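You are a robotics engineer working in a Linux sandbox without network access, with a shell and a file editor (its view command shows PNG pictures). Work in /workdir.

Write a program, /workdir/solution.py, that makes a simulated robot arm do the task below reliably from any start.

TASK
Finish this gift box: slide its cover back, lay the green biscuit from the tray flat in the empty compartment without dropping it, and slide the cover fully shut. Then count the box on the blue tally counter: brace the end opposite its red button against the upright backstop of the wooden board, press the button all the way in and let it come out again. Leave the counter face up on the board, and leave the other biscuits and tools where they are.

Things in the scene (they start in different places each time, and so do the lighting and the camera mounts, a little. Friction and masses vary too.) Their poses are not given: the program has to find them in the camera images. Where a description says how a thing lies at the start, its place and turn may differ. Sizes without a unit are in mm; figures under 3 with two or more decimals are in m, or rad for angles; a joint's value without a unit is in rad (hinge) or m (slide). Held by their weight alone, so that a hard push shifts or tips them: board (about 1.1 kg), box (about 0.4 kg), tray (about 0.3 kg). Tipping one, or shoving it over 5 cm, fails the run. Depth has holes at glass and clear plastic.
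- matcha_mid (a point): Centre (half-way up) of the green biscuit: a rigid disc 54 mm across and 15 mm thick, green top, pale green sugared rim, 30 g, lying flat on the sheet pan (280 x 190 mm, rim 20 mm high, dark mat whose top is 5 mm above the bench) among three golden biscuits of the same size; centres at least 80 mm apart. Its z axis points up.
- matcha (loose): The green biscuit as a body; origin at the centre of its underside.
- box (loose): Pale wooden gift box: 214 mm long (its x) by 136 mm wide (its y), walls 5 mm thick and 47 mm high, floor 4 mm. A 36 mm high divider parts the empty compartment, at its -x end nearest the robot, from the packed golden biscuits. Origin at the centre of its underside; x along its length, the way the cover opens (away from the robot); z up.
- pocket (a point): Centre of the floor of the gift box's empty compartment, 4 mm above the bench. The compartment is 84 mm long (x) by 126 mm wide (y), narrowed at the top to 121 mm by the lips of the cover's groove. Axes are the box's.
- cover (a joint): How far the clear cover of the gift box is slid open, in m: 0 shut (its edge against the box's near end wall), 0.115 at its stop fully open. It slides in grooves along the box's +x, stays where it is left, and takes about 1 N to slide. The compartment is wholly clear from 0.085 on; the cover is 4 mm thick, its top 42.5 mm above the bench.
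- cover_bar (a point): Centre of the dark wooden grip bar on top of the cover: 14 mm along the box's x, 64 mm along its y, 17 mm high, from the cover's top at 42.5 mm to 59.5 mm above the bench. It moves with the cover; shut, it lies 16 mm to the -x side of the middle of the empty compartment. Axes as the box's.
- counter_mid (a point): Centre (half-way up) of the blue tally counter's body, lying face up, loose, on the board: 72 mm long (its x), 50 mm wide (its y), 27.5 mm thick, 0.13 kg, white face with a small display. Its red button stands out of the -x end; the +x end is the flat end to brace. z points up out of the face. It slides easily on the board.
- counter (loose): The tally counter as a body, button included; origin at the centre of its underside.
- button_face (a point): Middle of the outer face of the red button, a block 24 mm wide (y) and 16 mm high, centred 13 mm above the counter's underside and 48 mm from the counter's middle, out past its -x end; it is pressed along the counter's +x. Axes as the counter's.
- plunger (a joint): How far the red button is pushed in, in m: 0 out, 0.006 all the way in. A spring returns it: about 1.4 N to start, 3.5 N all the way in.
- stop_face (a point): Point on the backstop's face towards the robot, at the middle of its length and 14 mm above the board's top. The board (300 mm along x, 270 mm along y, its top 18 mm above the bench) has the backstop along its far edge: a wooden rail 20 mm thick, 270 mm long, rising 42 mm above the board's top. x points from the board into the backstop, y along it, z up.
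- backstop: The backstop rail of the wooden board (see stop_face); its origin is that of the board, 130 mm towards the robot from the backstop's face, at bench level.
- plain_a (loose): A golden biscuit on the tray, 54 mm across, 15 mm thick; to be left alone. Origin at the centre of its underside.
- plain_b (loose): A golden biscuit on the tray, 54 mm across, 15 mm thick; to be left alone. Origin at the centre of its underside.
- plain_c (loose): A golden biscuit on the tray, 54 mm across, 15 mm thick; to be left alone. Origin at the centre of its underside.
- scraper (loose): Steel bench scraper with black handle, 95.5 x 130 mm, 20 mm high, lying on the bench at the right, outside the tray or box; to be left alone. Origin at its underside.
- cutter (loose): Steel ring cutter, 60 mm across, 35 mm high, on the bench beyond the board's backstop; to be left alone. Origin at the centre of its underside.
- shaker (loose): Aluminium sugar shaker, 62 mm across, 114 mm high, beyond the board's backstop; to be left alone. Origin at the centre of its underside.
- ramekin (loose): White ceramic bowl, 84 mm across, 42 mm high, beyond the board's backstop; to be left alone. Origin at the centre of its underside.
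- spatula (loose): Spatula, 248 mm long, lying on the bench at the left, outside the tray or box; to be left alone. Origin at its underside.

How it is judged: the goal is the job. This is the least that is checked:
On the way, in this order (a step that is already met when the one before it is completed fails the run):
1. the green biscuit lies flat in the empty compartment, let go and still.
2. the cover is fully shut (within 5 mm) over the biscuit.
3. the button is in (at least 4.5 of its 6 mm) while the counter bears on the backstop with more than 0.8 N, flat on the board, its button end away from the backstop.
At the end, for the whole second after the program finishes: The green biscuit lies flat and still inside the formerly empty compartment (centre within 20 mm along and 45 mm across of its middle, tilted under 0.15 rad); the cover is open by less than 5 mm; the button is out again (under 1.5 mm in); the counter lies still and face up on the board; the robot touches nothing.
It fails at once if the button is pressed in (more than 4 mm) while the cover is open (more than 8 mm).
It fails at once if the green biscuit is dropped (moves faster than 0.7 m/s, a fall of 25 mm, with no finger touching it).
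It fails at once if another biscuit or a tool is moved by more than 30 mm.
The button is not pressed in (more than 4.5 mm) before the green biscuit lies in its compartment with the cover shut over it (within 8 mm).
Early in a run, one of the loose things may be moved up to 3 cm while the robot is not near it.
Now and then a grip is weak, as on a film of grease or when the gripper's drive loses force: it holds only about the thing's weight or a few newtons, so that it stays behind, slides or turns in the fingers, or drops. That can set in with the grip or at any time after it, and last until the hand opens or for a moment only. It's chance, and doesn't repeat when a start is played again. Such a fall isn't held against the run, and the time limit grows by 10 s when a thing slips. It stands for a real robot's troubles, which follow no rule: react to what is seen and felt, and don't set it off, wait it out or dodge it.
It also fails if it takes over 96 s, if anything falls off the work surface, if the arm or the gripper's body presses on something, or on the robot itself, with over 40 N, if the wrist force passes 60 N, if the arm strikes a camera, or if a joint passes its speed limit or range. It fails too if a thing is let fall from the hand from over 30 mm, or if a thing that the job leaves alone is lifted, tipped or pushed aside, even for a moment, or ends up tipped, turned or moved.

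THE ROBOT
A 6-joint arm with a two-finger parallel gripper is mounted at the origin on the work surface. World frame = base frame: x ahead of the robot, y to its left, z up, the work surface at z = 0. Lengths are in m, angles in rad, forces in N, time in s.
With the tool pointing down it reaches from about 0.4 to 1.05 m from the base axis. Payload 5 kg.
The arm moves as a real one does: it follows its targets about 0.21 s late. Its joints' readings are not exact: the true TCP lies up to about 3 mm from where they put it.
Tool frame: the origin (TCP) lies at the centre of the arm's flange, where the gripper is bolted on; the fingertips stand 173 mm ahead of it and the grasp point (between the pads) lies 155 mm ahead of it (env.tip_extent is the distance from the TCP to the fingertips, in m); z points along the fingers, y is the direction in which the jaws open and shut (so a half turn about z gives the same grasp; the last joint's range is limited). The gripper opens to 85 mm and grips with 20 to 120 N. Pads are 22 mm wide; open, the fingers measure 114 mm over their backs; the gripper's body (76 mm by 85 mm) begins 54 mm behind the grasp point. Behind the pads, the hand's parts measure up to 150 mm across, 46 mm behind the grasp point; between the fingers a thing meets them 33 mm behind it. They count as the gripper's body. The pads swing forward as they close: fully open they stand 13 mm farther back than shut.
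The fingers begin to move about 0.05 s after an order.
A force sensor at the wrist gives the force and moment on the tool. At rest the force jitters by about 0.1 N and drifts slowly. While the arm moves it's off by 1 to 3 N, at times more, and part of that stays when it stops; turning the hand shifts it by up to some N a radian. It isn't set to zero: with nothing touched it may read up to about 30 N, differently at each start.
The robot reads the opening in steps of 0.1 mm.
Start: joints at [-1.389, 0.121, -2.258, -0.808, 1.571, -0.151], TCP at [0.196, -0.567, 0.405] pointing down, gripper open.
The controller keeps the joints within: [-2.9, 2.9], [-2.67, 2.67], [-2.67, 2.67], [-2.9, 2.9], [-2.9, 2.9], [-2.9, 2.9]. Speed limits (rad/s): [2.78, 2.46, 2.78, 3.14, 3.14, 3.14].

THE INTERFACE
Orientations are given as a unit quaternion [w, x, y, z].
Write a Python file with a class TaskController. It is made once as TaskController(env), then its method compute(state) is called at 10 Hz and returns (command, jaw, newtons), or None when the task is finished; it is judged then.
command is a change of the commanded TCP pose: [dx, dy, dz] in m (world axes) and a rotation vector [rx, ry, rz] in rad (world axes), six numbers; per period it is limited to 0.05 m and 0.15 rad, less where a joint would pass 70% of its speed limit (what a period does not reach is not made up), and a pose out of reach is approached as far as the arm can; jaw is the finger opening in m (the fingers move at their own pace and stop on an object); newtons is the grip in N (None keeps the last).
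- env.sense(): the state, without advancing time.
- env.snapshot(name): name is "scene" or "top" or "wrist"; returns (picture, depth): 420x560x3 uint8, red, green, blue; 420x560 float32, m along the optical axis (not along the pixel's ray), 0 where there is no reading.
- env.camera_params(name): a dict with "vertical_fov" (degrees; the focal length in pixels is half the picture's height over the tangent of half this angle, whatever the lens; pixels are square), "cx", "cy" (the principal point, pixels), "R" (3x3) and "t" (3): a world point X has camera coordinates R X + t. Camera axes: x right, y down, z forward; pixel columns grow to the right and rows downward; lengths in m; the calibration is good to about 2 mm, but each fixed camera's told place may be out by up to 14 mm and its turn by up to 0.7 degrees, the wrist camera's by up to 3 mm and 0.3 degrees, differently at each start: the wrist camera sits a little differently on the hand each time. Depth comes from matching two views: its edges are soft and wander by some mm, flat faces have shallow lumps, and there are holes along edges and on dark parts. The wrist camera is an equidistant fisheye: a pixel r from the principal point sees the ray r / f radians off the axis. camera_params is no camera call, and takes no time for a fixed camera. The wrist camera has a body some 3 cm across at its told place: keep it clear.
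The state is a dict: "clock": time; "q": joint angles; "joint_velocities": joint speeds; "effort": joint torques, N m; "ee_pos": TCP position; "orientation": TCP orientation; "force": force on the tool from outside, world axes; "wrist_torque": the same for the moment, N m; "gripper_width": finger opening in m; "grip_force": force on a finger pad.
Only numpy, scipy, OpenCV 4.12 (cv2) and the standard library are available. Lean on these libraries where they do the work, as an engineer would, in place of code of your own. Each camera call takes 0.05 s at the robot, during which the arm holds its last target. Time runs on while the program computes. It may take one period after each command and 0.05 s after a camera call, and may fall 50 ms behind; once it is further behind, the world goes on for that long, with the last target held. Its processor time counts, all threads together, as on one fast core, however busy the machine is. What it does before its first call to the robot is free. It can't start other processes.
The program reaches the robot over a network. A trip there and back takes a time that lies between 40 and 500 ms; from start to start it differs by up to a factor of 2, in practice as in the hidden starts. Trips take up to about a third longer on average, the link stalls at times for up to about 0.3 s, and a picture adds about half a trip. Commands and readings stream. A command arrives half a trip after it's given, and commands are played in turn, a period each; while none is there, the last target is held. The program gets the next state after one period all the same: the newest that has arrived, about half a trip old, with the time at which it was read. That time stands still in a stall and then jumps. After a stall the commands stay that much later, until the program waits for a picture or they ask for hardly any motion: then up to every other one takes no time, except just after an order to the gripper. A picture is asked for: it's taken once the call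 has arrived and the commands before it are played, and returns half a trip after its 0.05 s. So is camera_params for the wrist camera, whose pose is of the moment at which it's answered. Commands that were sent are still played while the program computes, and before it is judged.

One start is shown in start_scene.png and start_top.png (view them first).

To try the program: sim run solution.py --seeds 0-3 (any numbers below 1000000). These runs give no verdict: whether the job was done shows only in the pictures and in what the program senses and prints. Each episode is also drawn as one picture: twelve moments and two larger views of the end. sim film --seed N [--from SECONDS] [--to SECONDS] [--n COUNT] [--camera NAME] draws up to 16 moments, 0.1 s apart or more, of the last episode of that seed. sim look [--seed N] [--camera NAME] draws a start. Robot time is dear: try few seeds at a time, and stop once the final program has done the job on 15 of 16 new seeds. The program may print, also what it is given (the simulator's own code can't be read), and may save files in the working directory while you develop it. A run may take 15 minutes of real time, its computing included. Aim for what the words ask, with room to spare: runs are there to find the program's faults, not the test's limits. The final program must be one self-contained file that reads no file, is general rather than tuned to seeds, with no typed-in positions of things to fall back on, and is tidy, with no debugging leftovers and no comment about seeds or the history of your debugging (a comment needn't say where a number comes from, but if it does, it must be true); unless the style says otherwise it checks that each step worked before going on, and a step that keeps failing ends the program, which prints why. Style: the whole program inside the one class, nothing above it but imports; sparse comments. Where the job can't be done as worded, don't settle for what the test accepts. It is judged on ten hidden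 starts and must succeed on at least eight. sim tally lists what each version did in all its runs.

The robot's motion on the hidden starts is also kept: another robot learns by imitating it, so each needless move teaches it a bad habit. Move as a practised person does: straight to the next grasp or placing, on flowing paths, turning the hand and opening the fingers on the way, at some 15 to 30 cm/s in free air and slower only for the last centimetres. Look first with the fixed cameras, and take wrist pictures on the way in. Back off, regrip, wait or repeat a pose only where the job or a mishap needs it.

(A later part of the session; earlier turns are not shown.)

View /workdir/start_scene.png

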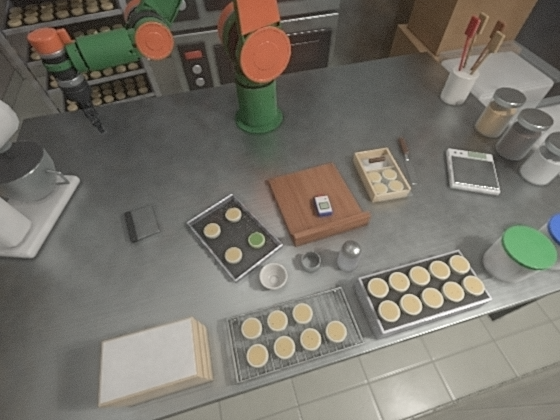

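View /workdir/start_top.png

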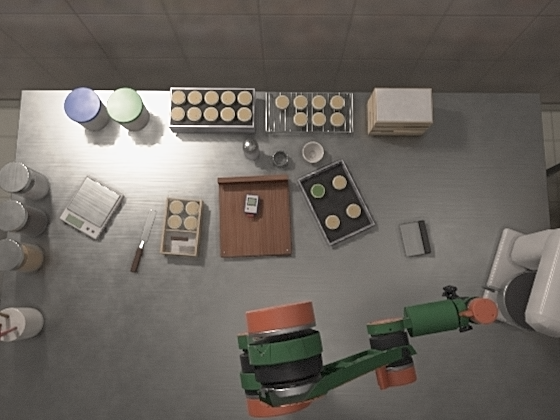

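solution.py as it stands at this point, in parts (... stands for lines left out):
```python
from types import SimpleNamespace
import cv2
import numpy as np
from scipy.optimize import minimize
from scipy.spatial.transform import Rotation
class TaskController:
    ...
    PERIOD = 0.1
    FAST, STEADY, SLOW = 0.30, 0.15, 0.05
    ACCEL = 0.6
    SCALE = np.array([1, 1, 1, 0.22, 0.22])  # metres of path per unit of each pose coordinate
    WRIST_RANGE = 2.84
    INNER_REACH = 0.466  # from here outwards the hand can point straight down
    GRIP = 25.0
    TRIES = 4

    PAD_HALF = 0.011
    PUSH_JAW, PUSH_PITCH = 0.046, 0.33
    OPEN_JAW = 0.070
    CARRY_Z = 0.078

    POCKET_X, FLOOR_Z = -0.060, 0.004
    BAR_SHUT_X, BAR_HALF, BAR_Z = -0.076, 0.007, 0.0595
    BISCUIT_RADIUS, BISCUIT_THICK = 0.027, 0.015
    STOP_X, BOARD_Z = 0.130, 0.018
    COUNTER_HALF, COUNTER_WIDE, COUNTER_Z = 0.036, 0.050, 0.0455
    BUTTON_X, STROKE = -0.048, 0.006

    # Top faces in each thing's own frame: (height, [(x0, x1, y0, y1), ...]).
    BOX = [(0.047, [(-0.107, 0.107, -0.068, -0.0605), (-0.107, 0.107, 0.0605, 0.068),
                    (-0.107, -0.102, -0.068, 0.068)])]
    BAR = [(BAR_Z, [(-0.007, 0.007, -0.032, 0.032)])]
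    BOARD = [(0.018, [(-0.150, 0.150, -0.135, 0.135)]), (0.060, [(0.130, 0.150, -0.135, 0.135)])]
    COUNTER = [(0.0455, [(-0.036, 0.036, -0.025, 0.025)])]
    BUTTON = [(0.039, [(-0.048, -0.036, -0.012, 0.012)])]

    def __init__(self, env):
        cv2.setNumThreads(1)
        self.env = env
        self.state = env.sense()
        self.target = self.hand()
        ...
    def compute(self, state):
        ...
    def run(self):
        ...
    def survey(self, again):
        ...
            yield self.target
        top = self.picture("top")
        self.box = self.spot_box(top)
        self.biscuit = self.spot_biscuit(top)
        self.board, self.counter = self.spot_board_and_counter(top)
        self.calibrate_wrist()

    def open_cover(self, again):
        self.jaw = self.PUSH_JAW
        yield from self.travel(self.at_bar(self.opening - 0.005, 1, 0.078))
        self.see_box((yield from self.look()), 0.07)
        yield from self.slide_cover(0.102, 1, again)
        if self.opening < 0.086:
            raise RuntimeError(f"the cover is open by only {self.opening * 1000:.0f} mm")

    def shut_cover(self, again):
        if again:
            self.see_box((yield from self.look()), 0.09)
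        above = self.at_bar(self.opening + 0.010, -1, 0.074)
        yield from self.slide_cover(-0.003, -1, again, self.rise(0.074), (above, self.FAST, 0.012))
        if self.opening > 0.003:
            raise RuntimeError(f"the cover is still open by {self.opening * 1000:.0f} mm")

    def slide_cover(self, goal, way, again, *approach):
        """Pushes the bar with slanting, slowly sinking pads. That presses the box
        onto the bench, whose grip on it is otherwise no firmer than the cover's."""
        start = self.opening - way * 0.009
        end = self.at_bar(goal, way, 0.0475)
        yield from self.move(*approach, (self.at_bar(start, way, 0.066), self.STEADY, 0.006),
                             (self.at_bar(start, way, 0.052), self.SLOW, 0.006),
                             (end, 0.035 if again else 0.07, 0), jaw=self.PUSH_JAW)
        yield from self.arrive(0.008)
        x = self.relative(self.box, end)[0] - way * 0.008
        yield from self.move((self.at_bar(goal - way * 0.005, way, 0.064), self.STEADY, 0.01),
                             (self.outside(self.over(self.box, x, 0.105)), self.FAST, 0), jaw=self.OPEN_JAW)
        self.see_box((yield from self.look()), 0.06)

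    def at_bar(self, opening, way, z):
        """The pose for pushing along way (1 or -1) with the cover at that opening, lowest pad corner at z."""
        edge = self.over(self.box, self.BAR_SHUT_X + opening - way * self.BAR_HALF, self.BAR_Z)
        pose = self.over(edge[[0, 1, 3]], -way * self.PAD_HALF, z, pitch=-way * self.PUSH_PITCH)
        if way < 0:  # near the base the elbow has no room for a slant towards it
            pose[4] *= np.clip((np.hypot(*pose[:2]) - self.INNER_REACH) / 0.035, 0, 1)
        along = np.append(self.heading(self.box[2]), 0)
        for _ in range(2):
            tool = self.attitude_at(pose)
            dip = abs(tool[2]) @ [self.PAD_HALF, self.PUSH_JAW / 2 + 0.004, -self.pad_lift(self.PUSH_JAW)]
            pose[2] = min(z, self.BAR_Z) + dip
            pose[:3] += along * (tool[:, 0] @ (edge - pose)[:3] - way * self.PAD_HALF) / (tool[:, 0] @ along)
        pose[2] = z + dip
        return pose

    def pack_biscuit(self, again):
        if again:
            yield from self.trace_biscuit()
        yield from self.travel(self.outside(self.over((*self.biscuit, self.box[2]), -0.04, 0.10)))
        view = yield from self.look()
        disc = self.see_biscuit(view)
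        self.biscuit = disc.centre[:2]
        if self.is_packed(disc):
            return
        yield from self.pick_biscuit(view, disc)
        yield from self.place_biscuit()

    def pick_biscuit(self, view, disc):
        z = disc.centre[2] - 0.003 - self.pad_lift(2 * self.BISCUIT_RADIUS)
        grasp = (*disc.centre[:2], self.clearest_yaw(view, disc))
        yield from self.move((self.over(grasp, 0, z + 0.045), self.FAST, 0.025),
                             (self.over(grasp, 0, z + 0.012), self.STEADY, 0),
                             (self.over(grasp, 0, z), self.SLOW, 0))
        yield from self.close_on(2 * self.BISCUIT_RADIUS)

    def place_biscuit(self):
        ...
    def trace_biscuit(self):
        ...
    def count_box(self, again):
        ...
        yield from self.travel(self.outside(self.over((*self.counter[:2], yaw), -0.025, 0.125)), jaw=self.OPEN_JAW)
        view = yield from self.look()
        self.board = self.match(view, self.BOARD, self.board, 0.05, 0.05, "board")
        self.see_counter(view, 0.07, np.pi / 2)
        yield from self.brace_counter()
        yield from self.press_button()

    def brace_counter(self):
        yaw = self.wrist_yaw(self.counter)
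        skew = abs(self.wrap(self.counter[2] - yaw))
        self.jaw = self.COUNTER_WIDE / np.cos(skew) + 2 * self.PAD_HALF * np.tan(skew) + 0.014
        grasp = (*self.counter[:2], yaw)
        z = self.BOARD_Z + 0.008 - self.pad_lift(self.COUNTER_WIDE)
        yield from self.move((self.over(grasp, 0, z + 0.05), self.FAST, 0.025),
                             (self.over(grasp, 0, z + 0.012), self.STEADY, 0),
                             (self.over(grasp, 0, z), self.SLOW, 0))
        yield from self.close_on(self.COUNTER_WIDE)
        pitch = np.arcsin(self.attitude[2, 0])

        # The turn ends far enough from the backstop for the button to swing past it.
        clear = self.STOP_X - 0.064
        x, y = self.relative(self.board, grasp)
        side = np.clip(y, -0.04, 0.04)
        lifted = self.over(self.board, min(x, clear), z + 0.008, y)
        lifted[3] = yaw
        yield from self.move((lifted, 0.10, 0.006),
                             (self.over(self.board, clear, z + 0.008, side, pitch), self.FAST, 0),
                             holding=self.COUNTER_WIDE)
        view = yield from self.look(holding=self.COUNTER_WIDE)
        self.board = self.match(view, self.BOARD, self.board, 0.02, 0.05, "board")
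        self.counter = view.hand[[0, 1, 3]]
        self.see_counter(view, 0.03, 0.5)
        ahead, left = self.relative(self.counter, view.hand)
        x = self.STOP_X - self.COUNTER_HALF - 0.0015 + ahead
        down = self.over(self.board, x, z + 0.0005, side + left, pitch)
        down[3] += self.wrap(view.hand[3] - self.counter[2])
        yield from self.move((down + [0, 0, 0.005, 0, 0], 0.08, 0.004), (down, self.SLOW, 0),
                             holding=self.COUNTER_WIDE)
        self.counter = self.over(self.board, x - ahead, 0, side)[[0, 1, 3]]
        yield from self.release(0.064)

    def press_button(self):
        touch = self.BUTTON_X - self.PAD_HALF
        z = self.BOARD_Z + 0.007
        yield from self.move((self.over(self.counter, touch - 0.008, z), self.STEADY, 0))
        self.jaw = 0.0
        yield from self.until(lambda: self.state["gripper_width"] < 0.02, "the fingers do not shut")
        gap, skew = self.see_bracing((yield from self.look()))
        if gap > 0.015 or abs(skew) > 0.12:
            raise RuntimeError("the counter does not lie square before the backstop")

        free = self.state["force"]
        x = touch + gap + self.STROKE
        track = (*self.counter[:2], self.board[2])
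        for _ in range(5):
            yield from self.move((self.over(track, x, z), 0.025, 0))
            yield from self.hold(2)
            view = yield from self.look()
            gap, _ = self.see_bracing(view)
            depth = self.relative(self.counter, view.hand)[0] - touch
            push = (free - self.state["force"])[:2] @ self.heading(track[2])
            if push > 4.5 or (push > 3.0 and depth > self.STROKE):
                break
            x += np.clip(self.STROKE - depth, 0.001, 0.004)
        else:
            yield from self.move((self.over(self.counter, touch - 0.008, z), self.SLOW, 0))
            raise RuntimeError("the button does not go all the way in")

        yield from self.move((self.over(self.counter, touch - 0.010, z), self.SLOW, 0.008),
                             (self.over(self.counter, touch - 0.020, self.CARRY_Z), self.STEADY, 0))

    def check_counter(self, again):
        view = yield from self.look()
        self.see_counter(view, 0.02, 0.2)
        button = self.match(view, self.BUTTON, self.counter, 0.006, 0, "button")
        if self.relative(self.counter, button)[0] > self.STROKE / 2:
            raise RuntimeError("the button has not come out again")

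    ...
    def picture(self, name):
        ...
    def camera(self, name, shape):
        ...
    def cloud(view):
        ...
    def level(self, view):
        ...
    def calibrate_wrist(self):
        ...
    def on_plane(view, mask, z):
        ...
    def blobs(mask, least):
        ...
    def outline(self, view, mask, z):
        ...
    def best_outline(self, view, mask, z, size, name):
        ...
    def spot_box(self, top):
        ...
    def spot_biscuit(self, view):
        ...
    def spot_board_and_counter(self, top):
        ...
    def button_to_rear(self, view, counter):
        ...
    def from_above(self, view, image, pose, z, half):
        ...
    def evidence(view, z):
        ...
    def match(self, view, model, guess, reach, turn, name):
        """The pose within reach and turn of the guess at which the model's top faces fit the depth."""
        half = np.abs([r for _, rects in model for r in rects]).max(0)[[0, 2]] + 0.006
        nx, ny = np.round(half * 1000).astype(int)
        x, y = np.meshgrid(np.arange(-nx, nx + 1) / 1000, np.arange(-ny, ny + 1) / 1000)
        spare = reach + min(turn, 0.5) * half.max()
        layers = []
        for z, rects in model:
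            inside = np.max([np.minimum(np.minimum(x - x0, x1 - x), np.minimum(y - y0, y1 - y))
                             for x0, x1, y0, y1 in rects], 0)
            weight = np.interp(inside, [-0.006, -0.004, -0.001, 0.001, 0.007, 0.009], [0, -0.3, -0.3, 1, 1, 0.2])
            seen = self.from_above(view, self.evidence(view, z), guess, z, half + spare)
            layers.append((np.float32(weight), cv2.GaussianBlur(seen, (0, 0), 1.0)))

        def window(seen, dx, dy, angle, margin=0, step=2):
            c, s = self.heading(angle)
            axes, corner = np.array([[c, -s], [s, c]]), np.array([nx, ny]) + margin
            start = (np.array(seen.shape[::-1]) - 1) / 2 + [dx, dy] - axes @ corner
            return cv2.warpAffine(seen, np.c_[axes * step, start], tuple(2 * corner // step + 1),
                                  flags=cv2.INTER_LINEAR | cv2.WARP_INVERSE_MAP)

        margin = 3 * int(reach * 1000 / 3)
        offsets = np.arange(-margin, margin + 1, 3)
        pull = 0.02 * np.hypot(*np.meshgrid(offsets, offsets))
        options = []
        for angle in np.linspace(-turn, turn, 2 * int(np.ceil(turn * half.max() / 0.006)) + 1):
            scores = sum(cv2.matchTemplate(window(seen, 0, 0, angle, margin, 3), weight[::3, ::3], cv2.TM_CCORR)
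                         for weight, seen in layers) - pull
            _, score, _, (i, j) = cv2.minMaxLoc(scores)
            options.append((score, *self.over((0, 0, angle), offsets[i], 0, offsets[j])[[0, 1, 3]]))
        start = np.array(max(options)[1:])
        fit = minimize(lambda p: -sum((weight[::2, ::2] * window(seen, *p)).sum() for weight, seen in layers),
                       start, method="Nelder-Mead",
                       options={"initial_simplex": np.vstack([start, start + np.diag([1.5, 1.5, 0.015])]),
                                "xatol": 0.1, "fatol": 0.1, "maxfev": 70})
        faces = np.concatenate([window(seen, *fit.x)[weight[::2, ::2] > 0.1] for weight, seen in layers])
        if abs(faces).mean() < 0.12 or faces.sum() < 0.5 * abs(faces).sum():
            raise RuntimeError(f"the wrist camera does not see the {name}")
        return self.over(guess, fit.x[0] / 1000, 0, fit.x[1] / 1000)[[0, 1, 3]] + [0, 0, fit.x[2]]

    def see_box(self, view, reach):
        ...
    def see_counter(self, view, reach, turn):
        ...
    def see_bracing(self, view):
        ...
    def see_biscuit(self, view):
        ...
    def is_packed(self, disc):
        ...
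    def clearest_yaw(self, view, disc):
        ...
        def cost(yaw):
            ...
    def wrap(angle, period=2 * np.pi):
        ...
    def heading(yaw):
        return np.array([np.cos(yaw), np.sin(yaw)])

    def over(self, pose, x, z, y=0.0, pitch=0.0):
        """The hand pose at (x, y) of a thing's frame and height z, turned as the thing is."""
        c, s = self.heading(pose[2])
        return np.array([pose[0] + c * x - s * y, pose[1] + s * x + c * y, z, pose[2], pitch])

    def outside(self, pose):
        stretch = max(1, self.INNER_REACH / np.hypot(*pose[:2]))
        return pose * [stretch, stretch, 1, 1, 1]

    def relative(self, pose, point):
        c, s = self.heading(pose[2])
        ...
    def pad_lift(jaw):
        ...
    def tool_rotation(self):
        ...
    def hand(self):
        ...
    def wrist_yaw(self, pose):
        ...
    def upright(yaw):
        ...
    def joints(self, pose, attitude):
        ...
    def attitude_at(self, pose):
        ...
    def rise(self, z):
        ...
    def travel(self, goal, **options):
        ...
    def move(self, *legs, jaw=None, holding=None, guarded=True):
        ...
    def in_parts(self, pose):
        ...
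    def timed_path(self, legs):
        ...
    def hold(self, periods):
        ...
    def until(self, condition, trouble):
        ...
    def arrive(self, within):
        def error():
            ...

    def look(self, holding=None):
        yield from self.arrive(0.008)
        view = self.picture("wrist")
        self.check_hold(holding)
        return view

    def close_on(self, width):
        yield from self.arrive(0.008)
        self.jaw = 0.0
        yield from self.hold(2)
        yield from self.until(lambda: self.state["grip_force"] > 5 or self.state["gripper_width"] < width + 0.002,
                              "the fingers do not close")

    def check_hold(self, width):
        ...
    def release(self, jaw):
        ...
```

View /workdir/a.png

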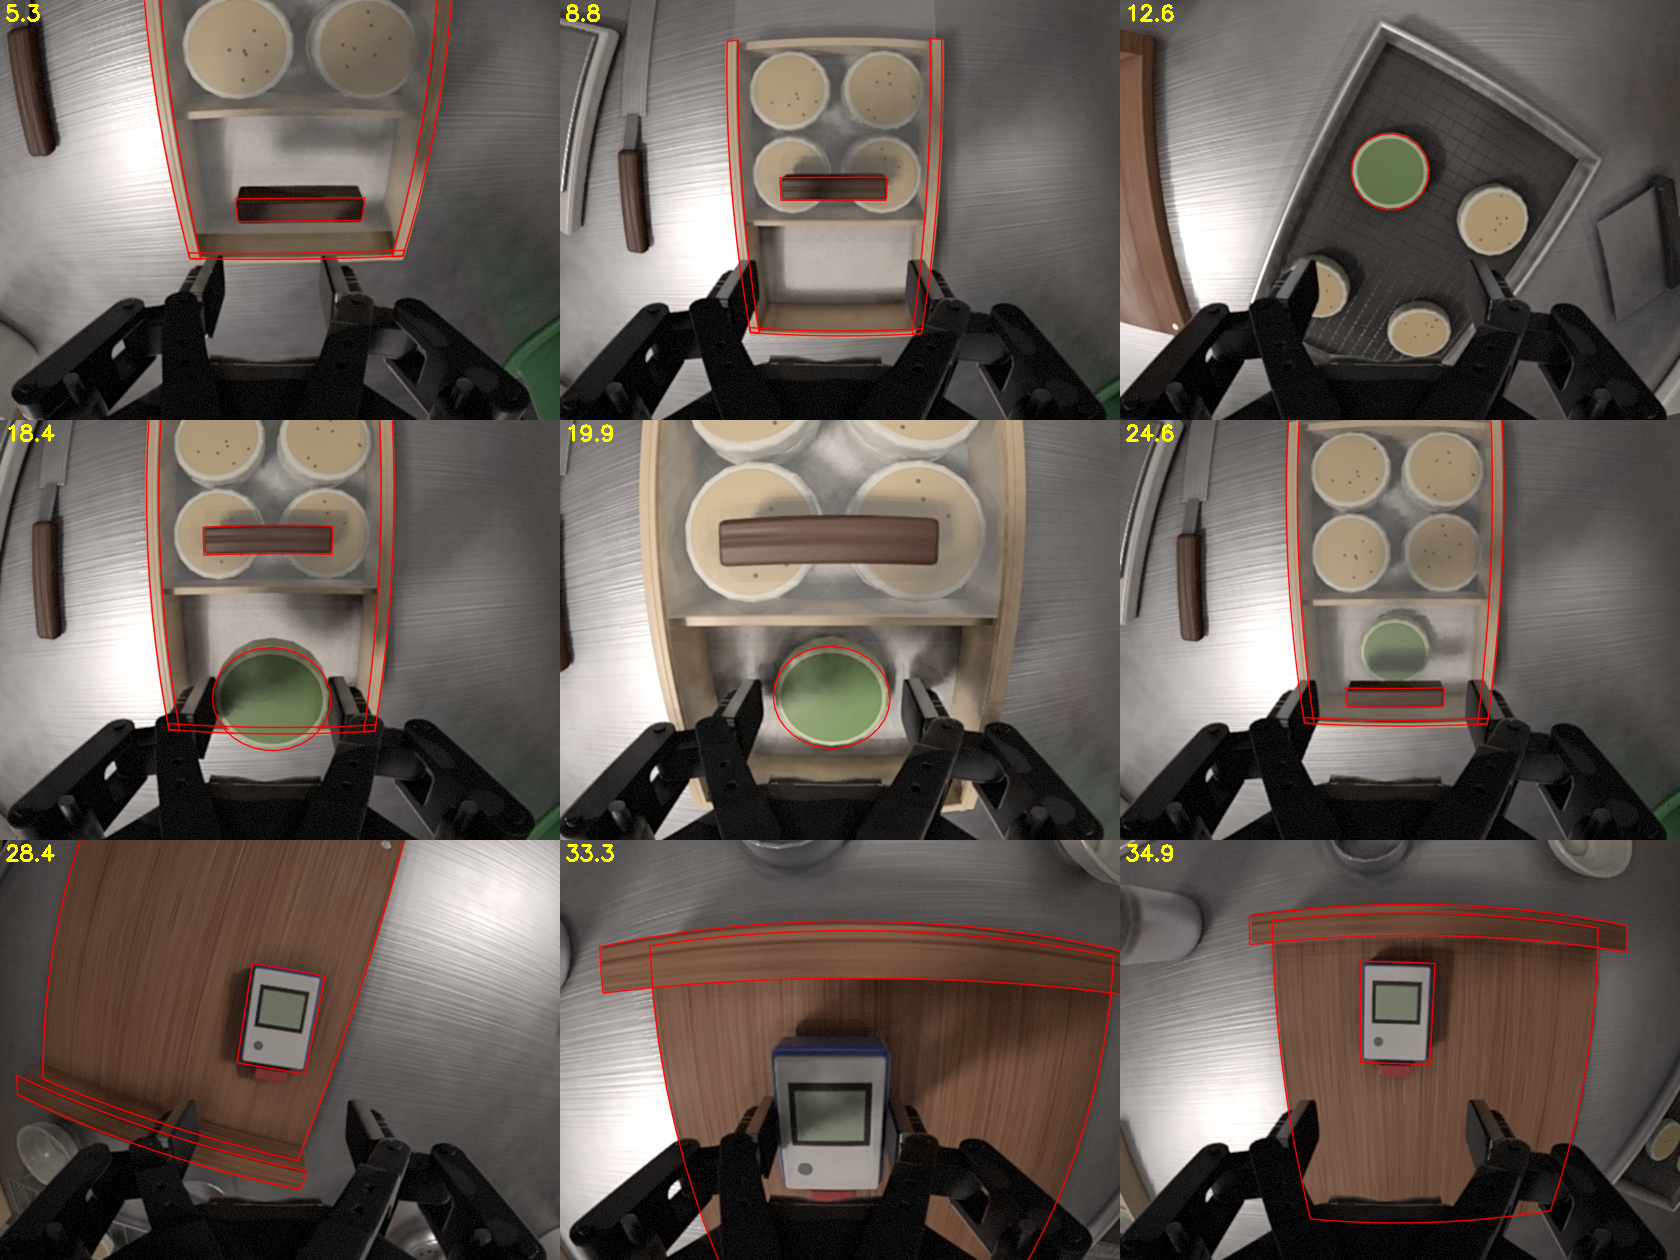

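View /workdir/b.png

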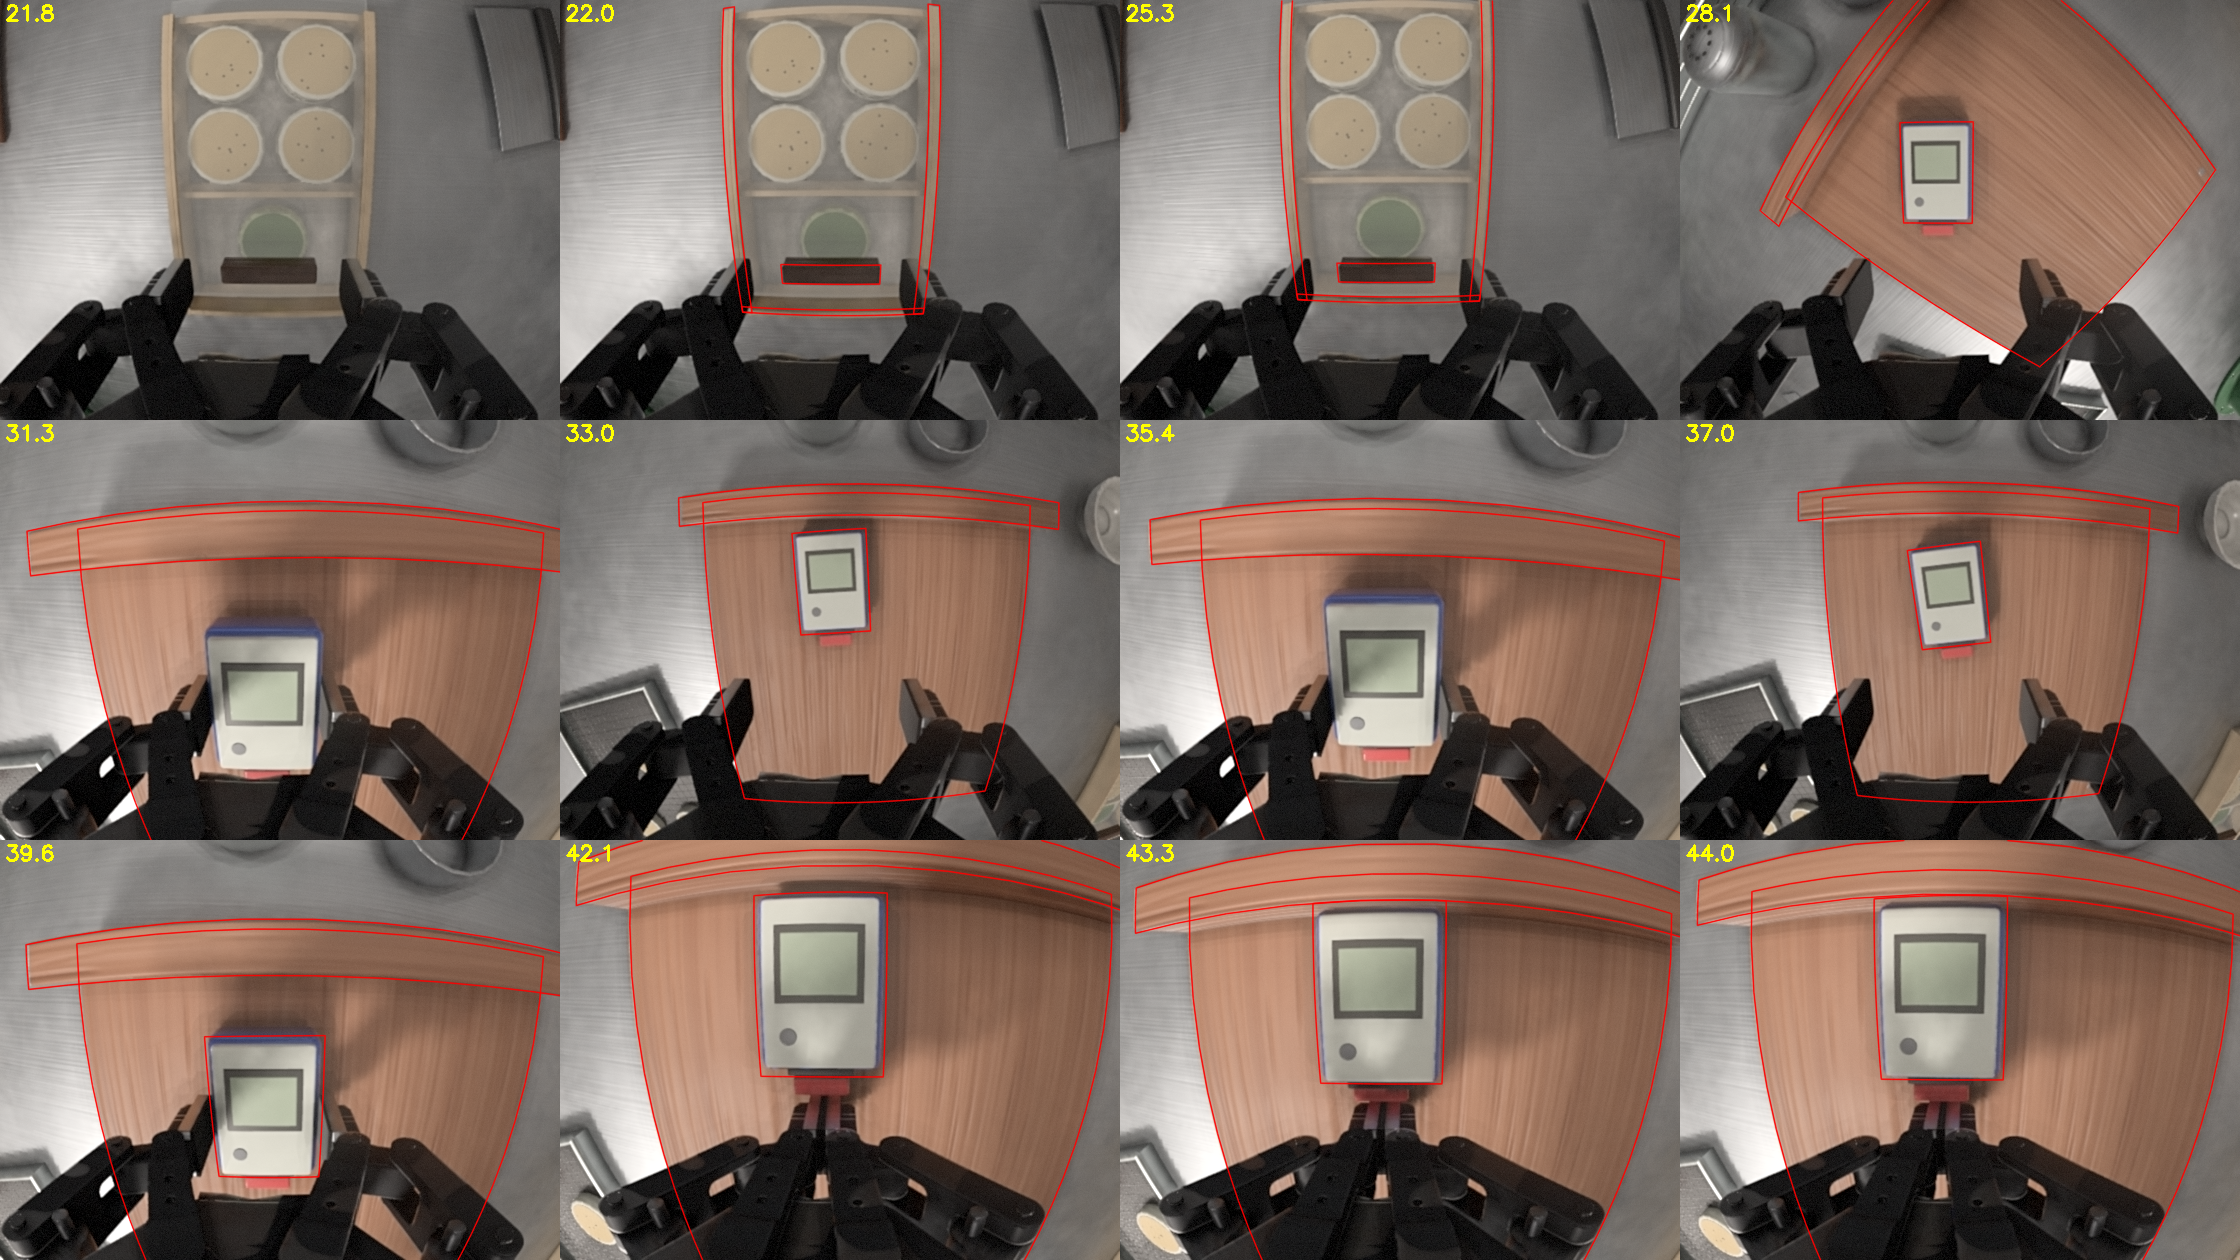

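```bash
cd /workdir; cat > rp.py <<'E'
import pickle,numpy as np,cv2
from solution import TaskController as T
from types import SimpleNamespace as N
np.set_printoptions(precision=4,suppress=True,linewidth=200)
def load(f):
    log,pics=pickle.load(open(f,'rb'))
    class E:
        tip_extent=.1734
        def sense(s): return s.p['st']
        def snapshot(s,n): return s.p['rgb'],s.p['depth']
    e=E();e.p=pics[0];c=T(e)
    def view(i):
        p=e.p=pics[i];k=p['cam']
        flat=(np.indices((420,560))[::-1].transpose(1,2,0)-k['centre'])/k['focal']
        if k['fisheye']:
            a=np.linalg.norm(flat,axis=2,keepdims=True)+1e-9;flat*=np.tan(a)/a
        c.cameras[p['name']]=N(**k,rays=np.dstack([flat,np.ones((420,560))]).astype('f4'))
        c.box,c.board,c.counter,c.biscuit=p['prior']
        return c.picture(p['name'])
    return c,view,pics,log
E
cat > t5.py <<'E'
from rp import *
c,view,pics,log=load('data/r_1799223296200.pkl')
v=view(7);print(c.box)
a=c.from_above(v,c.evidence(v,.047),c.box,.047,(.16,.12))*127+128
for r in(.03,.05,.06,.09):
    try:print(r,c.match(v,c.BOX,c.box,r,.1,'box'))
    except Exception as e:print(e)
v=view(16);cp=pics[16]['fits'][0][2];print(pics[16]['st']['clock'],cp)
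h=c.from_above(v,np.nan_to_num(v.points[...,2]),cp,.0455,(.06,.035))*1000
print(h[35].round(1));print(h[:,60].round(1))
cv2.imwrite('a.png',a.astype('u1'))
E
python3 t5.py
```

View /workdir/a.png

```text
[ 0.4238 -0.3227 -0.0044]
the wrist camera does not see the box
the wrist camera does not see the box
the wrist camera does not see the box
the wrist camera does not see the box
42.1333 [0.6647 0.1309 0.091 ]
[62.6  0.   0.   0.   1.7 53.2 51.2 49.9 49.3 47.1 45.1 42.9 40.4 39.3 19.6 36.3 38.  39.2 39.4 39.  38.7 39.5 39.4 39.1 39.2 39.8 40.1 41.2 44.  45.9 45.7 46.1 45.5 45.5 45.6 45.9 45.9 46.2 46.1
 45.4 45.7 45.8 45.9 45.8 45.8 45.7 45.7 46.  45.8 45.7 45.5 45.8 45.6 45.9 46.5 46.4 46.4 46.9 47.1 47.  47.  46.8 47.  47.3 47.3 47.1 47.  47.  47.3 46.7 46.9 46.9 46.9 46.8 47.2 47.2 47.  46.8
 46.9 47.1 46.9 46.5 46.5 46.5 46.3 45.9 45.6 45.4 45.8 45.6 45.9 45.8 45.8 45.5 43.  37.8 23.3 18.2 19.  22.4 28.8 33.5 37.4 41.7 46.  49.5 52.4 55.8 58.4 59.3 60.  60.2 59.8 59.9 60.5 60.  60.4
 59.7  0.   0.   0. ]
[18.3 17.6 18.  18.3 17.9 18.  18.4 18.3 17.6 17.9 18.  21.6 39.1 42.8 45.1 46.3 45.7 45.5 45.7 46.3 46.6 46.9 47.1 47.5 47.4 47.1 46.8 47.1 46.6 46.6 47.1 47.4 47.1 47.2 47.1 47.  47.  46.7 47.
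 46.9 46.4 46.6 46.9 46.9 46.9 47.1 47.1 46.7 47.3 47.  46.4 46.5 46.1 45.9 46.2 45.6 45.6 44.9 40.2 23.  18.2 18.2 18.  17.7 18.3 18.1 18.2 17.9 17.7 17.6 18. ]
```

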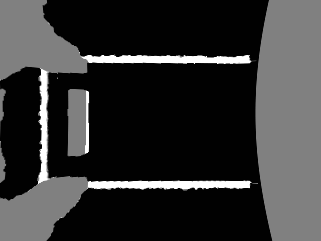

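```bash
cd /workdir; sed 's/        faces = np.conc/        print(sorted(options)[-3:],fit.x,fit.fun,fit.nfev)\n&/' solution.py > /tmp/solution.py; cp rp.py t5.py /tmp/; (cd /workdir; python3 /tmp/t5.py | head -12)
```

```text
[ 0.4238 -0.3227 -0.0044]
[(157.22421813964843, np.float64(-11.985003124739595), np.float64(-0.5997500312481401), np.float64(0.05000000000000002)), (158.6940046536739, np.float64(-11.83506561692756), np.float64(3.5960008124330387), np.float64(-0.05)), (237.3346296536739, np.float64(-12.0), np.float64(3.0), np.float64(0.0))] [-12.0039   1.989    0.0001] -614.3299560546875 70
the wrist camera does not see the box
[(157.20976806640624, np.float64(-11.985003124739595), np.float64(-0.5997500312481401), np.float64(0.05000000000000002)), (158.69231092808795, np.float64(-11.83506561692756), np.float64(3.5960008124330387), np.float64(-0.05)), (237.3346296536739, np.float64(-12.0), np.float64(3.0), np.float64(0.0))] [-12.0039   1.989    0.0001] -614.3299560546875 70
the wrist camera does not see the box
[(157.1932275390625, np.float64(-11.985003124739595), np.float64(-0.5997500312481401), np.float64(0.05000000000000002)), (158.69958937047076, np.float64(-11.83506561692756), np.float64(3.5960008124330387), np.float64(-0.05)), (237.3346296536739, np.float64(-12.0), np.float64(3.0), np.float64(0.0))] [-12.0039   1.989    0.0001] -614.3299560546875 70
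the wrist camera does not see the box
[(157.19316650390624, np.float64(-11.985003124739595), np.float64(-0.5997500312481401), np.float64(0.05000000000000002)), (158.6809736478145, np.float64(-11.83506561692756), np.float64(3.5960008124330387), np.float64(-0.05)), (237.3346296536739, np.float64(-12.0), np.float64(3.0), np.float64(0.0))] [-12.0039   1.989    0.0001] -614.3299560546875 70
the wrist camera does not see the box
42.1333 [0.6647 0.1309 0.091 ]
[62.6  0.   0.   0.   1.7 53.2 51.2 49.9 49.3 47.1 45.1 42.9 40.4 39.3 19.6 36.3 38.  39.2 39.4 39.  38.7 39.5 39.4 39.1 39.2 39.8 40.1 41.2 44.  45.9 45.7 46.1 45.5 45.5 45.6 45.9 45.9 46.2 46.1
 45.4 45.7 45.8 45.9 45.8 45.8 45.7 45.7 46.  45.8 45.7 45.5 45.8 45.6 45.9 46.5 46.4 46.4 46.9 47.1 47.  47.  46.8 47.  47.3 47.3 47.1 47.  47.  47.3 46.7 46.9 46.9 46.9 46.8 47.2 47.2 47.  46.8
```

```bash
cd /workdir; cat > e6.py <<'E'
exec(open('ed.py').read())
between("    def open_cover(","    def pack_biscuit",'''    def open_cover(self, again):
        self.jaw = self.PUSH_JAW
        yield from self.travel(self.at_bar(self.opening - 0.018, 1, 0.070))
        self.see_box((yield from self.look()), 0.07)
        behind = self.relative(self.at_bar(self.opening, 1, 0.066)[[0, 1, 3]], self.target)[0]
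        run_in = self.at_bar(self.opening + np.clip(behind, -0.028, -0.016), 1, 0.066)
        yield from self.slide_cover(0.105, 1, again, (run_in, self.STEADY, 0.01))
        if self.opening < 0.086:
            raise RuntimeError(f"the cover is open by only {self.opening * 1000:.0f} mm")

    def shut_cover(self, again):
        if again:
            self.see_box((yield from self.look()), 0.09)
        run_in = self.at_bar(self.opening + 0.028, -1, 0.072)
        yield from self.slide_cover(-0.004, -1, again, self.rise(0.074), (run_in, self.FAST, 0.008))
        if self.opening > 0.003:
            raise RuntimeError(f"the cover is still open by {self.opening * 1000:.0f} mm")

    def slide_cover(self, goal, way, again, *approach):
        """Glides into the bar and pushes it on, sinking all the way."""
        speed = 0.035 if again else 0.06
        end = self.at_bar(goal, way, 0.047)
        yield from self.move(*approach, (self.at_bar(self.opening - way * 0.009, way, 0.0545), speed, 0.01),
                             (self.at_bar(0.7 * self.opening + 0.3 * goal, way, 0.0505), speed, 0.01),
                             (end, speed, 0), jaw=self.PUSH_JAW)
        yield from self.arrive(0.008)
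        x = self.relative(self.box, end)[0] - way * 0.008
        yield from self.move((self.at_bar(goal - way * 0.005, way, 0.064), self.STEADY, 0.01),
                             (self.outside(self.over(self.box, x, 0.105)), self.FAST, 0), jaw=self.OPEN_JAW)
        self.see_box((yield from self.look()), 0.06)

    def at_bar(self, opening, way, z):
        edge = self.over(self.box, self.BAR_SHUT_X + opening - way * self.BAR_HALF, self.BAR_Z)
        return self.against(edge, way, z, self.PUSH_JAW)

''')
between("    def brace_counter(","    def check_counter",'''    def brace_counter(self):
        """Beyond the wrist's range the grasp is askew, and the closing fingers square the counter."""
        yaw = self.wrist_yaw(self.counter)
        skew = abs(self.wrap(self.counter[2] - yaw))
        self.jaw = self.COUNTER_WIDE / np.cos(skew) + 2 * self.PAD_HALF * np.tan(skew) + 0.014
        grasp = (*self.counter[:2], yaw)
        z = self.BOARD_Z + 0.008 - self.pad_lift(self.COUNTER_WIDE)
        yield from self.pick(grasp, z, self.COUNTER_WIDE)
        pitch = np.arcsin(self.attitude[2, 0])

        # The turn ends far enough from the backstop for the button to swing past it.
        clear = self.STOP_X - 0.060
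        x, y = self.relative(self.board, grasp)
        side = np.clip(y, -0.02, 0.02)
        lifted = self.over(self.board, min(x, clear), z + 0.009, y)
        lifted[3] = yaw
        braced = self.STOP_X - self.COUNTER_HALF - 0.003
        self.counter = self.over(self.board, braced, 0, side)[[0, 1, 3]]
        try:
            yield from self.move((lifted, 0.10, 0.006),
                                 (self.over(self.board, clear, z + 0.009, side, pitch), self.FAST, 0.012),
                                 (self.over(self.counter, -0.006, z + 0.006, pitch=pitch), 0.10, 0.004),
                                 (self.over(self.counter, 0, z + 0.0005, pitch=pitch), self.SLOW, 0),
                                 holding=self.COUNTER_WIDE)
        except RuntimeError:
            self.jaw, self.counter = self.OPEN_JAW, self.target[[0, 1, 3]]
            yield from self.hold(3)
            raise
        yield from self.release(0.064)

    def press_button(self):
        yield from self.move((self.at_button(-0.009, 0.033), self.STEADY, 0))
        self.jaw = 0.0
        yield from self.until(lambda: self.state["gripper_width"] < 0.02, "the fingers do not shut")
        gap, skew = self.see_bracing((yield from self.look()))
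        if gap > 0.015 or abs(skew) > 0.12:
            raise RuntimeError("the counter does not lie square before the backstop")

        free, z = self.state["force"], 0.0295
        self.counter = self.over(self.counter, gap, 0)[[0, 1, 3]] - [0, 0, skew]
        depth = self.STROKE + 0.002
        for _ in range(4):
            yield from self.move((self.at_button(depth, z), 0.04, 0))
            yield from self.hold(2)
            view = yield from self.look()
            push = (free - self.state["force"])[:2] @ self.heading(self.counter[2])
            if push > 3.5:
                break
            depth, z = depth + 0.002, z - 0.0007
        yield from self.move((self.at_button(-0.003, z + 0.003), self.SLOW, 0.006),
                             (self.outside(self.over(self.counter, -0.08, self.CARRY_Z)), self.STEADY, 0))
        if push <= 3.5:
            raise RuntimeError("the button does not go all the way in")

    def at_button(self, depth, z):
        return self.against(self.over(self.counter, self.BUTTON_X + depth, self.BUTTON_Z), 1, z, 0.0)

''')
rep('''        grasp = (*disc.centre[:2], self.clearest_yaw(view, disc))
        yield from self.move((self.over(grasp, 0, z + 0.045), self.FAST, 0.025),
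                             (self.over(grasp, 0, z + 0.012), self.STEADY, 0),
                             (self.over(grasp, 0, z), self.SLOW, 0))
        yield from self.close_on(2 * self.BISCUIT_RADIUS)
''','''        yield from self.pick((*disc.centre[:2], self.clearest_yaw(view, disc)), z, 2 * self.BISCUIT_RADIUS)
''')
rep('''    def close_on(self, width):
''','''    def pick(self, grasp, z, width):
        yield from self.move((self.over(grasp, 0, z + 0.05), self.FAST, 0.025),
                             (self.over(grasp, 0, z + 0.012), self.STEADY, 0),
                             (self.over(grasp, 0, z), self.SLOW, 0))
''')
rep('''    def outside(''','''    def against(self, edge, way, z, jaw):
        """The pose at which the pads' sides, lowest corner at z, slant over a top edge facing -way.

        The box and the board slide as easily as the cover and the button do;
        slanting pads that sink as they push also press them onto the bench.
        """
        pose = self.over(edge[[0, 1, 3]], -way * self.PAD_HALF, z, pitch=-way * self.PUSH_PITCH)
        if way < 0:  # near the base the elbow has no room for a slant towards it
            pose[4] *= np.clip((np.hypot(*pose[:2]) - self.INNER_REACH) / 0.035, 0, 1)
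        along = np.append(self.heading(edge[3]), 0)
        for _ in range(2):
            tool = self.attitude_at(pose)
            dip = abs(tool[2]) @ [self.PAD_HALF, jaw / 2 + 0.004, -self.pad_lift(jaw)]
            pose[2] = min(z, edge[2]) + dip
            pose[:3] += along * (tool[:, 0] @ (edge - pose)[:3] - way * self.PAD_HALF) / (tool[:, 0] @ along)
        pose[2] = z + dip
        return pose

    def outside(''')
rep("0.046, 0.33","0.046, 0.36")
rep("BUTTON_X, STROKE = -0.048, 0.006","BUTTON_X, BUTTON_Z, STROKE = -0.048, 0.039, 0.006")
rep("BUTTON = [(0.039,","BUTTON = [(BUTTON_Z,")
rep("COUNTER = [(0.0455, [(-0.036, 0.036, -0.025, 0.025)])]","COUNTER = [(0.047, [(-0.0345, 0.0345, -0.0235, 0.0235)])]")
rep("[weight[::2, ::2] > 0.1]","[weight[::2, ::2] > 0.9]")
rep("self.evidence(view, z), guess, z, half","self.evidence(view, z), guess, z - 0.0025, half")
open('solution.py','w').write(s)
E
python3 e6.py; cat solution.py hook.py > dev.py; sim run dev.py --seeds 0-2
```

```text
seed 0: ran (40.53 s, 0.3 s of it while the program computed)
  peaks (forces smoothed over 0.04 s; joint_speed as a share of its limit): {'wrist_N': 25.44, 'joint_speed': 0.44}
  printed:
    5.3 box [430.4 429.2 -95.3] open 16.0
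    8.9 box [441.5 429.2 -95.3] open 94.0
    12.7 disc [ 560.7 -405.6   13.1] tilt 0.004 low 5.4 inbox [ 198.1 -819.6] hand z 100.6
    18.6 disc [381.  432.7  79.8] tilt 0.000 low 72.3 inbox [-59.5  -2.3] hand z 78.3
    20.0 disc [381.2 434.9  12.1] tilt 0.003 low 4.5 inbox [-59.6  -0. ] hand z 13.1
    25.1 box [435.7 428.3 -90.2] open 0.1
    29.0 counter [ 604.8   20.3 3179.9] board [575.5 -58.3 -98.2] inhand [28.5 -3.3] F [ 3.6  4.3 -8.9]
    36.0 counter [ 666.6  -47.9 -196.1] board [575.5 -58.3 -98.2] inhand [68.2 -0.4] F [ 1.7  5.  -8.5]
    36.0   gap 3.4 skew -0.098
    39.2 counter [676.4 -44.2 -99.6] board [575.  -53.3 -98.3] inhand [85.7  5.3] F [ 1.5  5.4 -9.3]
    Done.
    /workdir/data/r_1799223535149.pkl
seed 1: ran (39.76 s, 0.71 s of it while the program computed)
  peaks (forces smoothed over 0.04 s; joint_speed as a share of its limit): {'wrist_N': 42.78, 'joint_speed': 0.42}
  printed:
    3.0 box [ 407.8 -319.8   -9.5] open 19.0
    6.6 box [ 413.8 -320.9   -9.4] open 99.0
    10.2 disc [447.1 419.6  12.9] tilt 0.003 low 5.3 inbox [ 26.4 740.8] hand z 100.5
    16.0 disc [ 353.8 -319.3   84.3] tilt 0.009 low 76.6 inbox [-59.2   2.1] hand z 78.4
    17.5 disc [ 353.9 -322.    12. ] tilt 0.002 low 4.4 inbox [-59.1  -0.6] hand z 8.8
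    22.9 box [ 4.030e+02 -3.194e+02  3.000e-01] open 5.2
    shut_cover: the cover is still open by 5 mm
    23.1 box [ 4.040e+02 -3.214e+02  2.000e-01] open 4.9
    27.1 box [ 4.000e+02 -3.194e+02  3.000e-01] open -0.1
    29.9 counter [ 633.4  130.4 -825.8] board [581.1  93.1  86.3] inhand [32.6  9.6] F [ 1.1 -5.2 -2.3]
    35.1 counter [670.1 119.9  86.2] board [581.1  93.1  86.3] inhand [69.7 -0.6] F [ 1.5 -4.3 -2.5]
    35.1   gap 3.8 skew -0.021
    38.3 counter [680.9 120.  103.7] board [582.6  90.7 107.7] inhand [86.5 -0.8] F [ 1.2 -4.5 -2.1]
    Done.
    /workdir/data/r_1799223533287.pkl
seed 2: ran (46.77 s, 0.72 s of it while the program computed)
  peaks (forces smoothed over 0.04 s; joint_speed as a share of its limit): {'wrist_N': 33.6, 'joint_speed': 0.44}
  printed:
    5.4 box [406.3 329.1  36.9] open 20.0
    9.0 box [408.3 329.2  36.8] open 104.0
    12.5 disc [ 391.2 -362.    12.9] tilt 0.007 low 5.2 inbox [ -42.6 -690.1] hand z 100.5
    17.7 disc [348.7 325.2  82.4] tilt 0.004 low 74.8 inbox [-58.2  -1.7] hand z 77.9
    19.2 disc [347.7 326.6  11.6] tilt 0.005 low 4.0 inbox [-59.2  -0.3] hand z 10.1
    24.6 box [402.9 326.9  37. ] open 0.0
    28.2 counter [ 573.1  -26.4 3003.4] board [563.9  -5.1 -91.3] inhand [28.6 -4.2] F [-0.7 -2.  -7.6]
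    count_box: the hand met something
    32.1 counter [  572.4   -29.  -3171.5] board [561.7  -4.7 -85.7] inhand [27.8  1.4] F [-0.9 -2.3 -8.2]
    count_box: the hand met something
    36.1 counter [  574.    -29.8 -3122.2] board [562.7  -4.8 -85.8] inhand [24.8  0.5] F [-0.8 -2.  -7.9]
    42.8 counter [ 649.5  -33.3 -125.1] board [562.7  -4.8 -85.8] inhand [67.5 -0.7] F [-0.1 -1.7 -7.7]
    42.8   gap 6.1 skew -0.039
    45.4 counter [ 659.   -33.7 -115.6] board [563.5  -6.9 -85.8] inhand [83.1  0.9] F [-0.3 -1.4 -7.9]
    Done.
    /workdir/data/r_1799223546884.pkl
seed 0 drawn, picture: /workdir/pics/film_37_0.png
seed 1 drawn, picture: /workdir/pics/film_37_1.png
seed 2 drawn, picture: /workdir/pics/film_37_2.png
3 run
```

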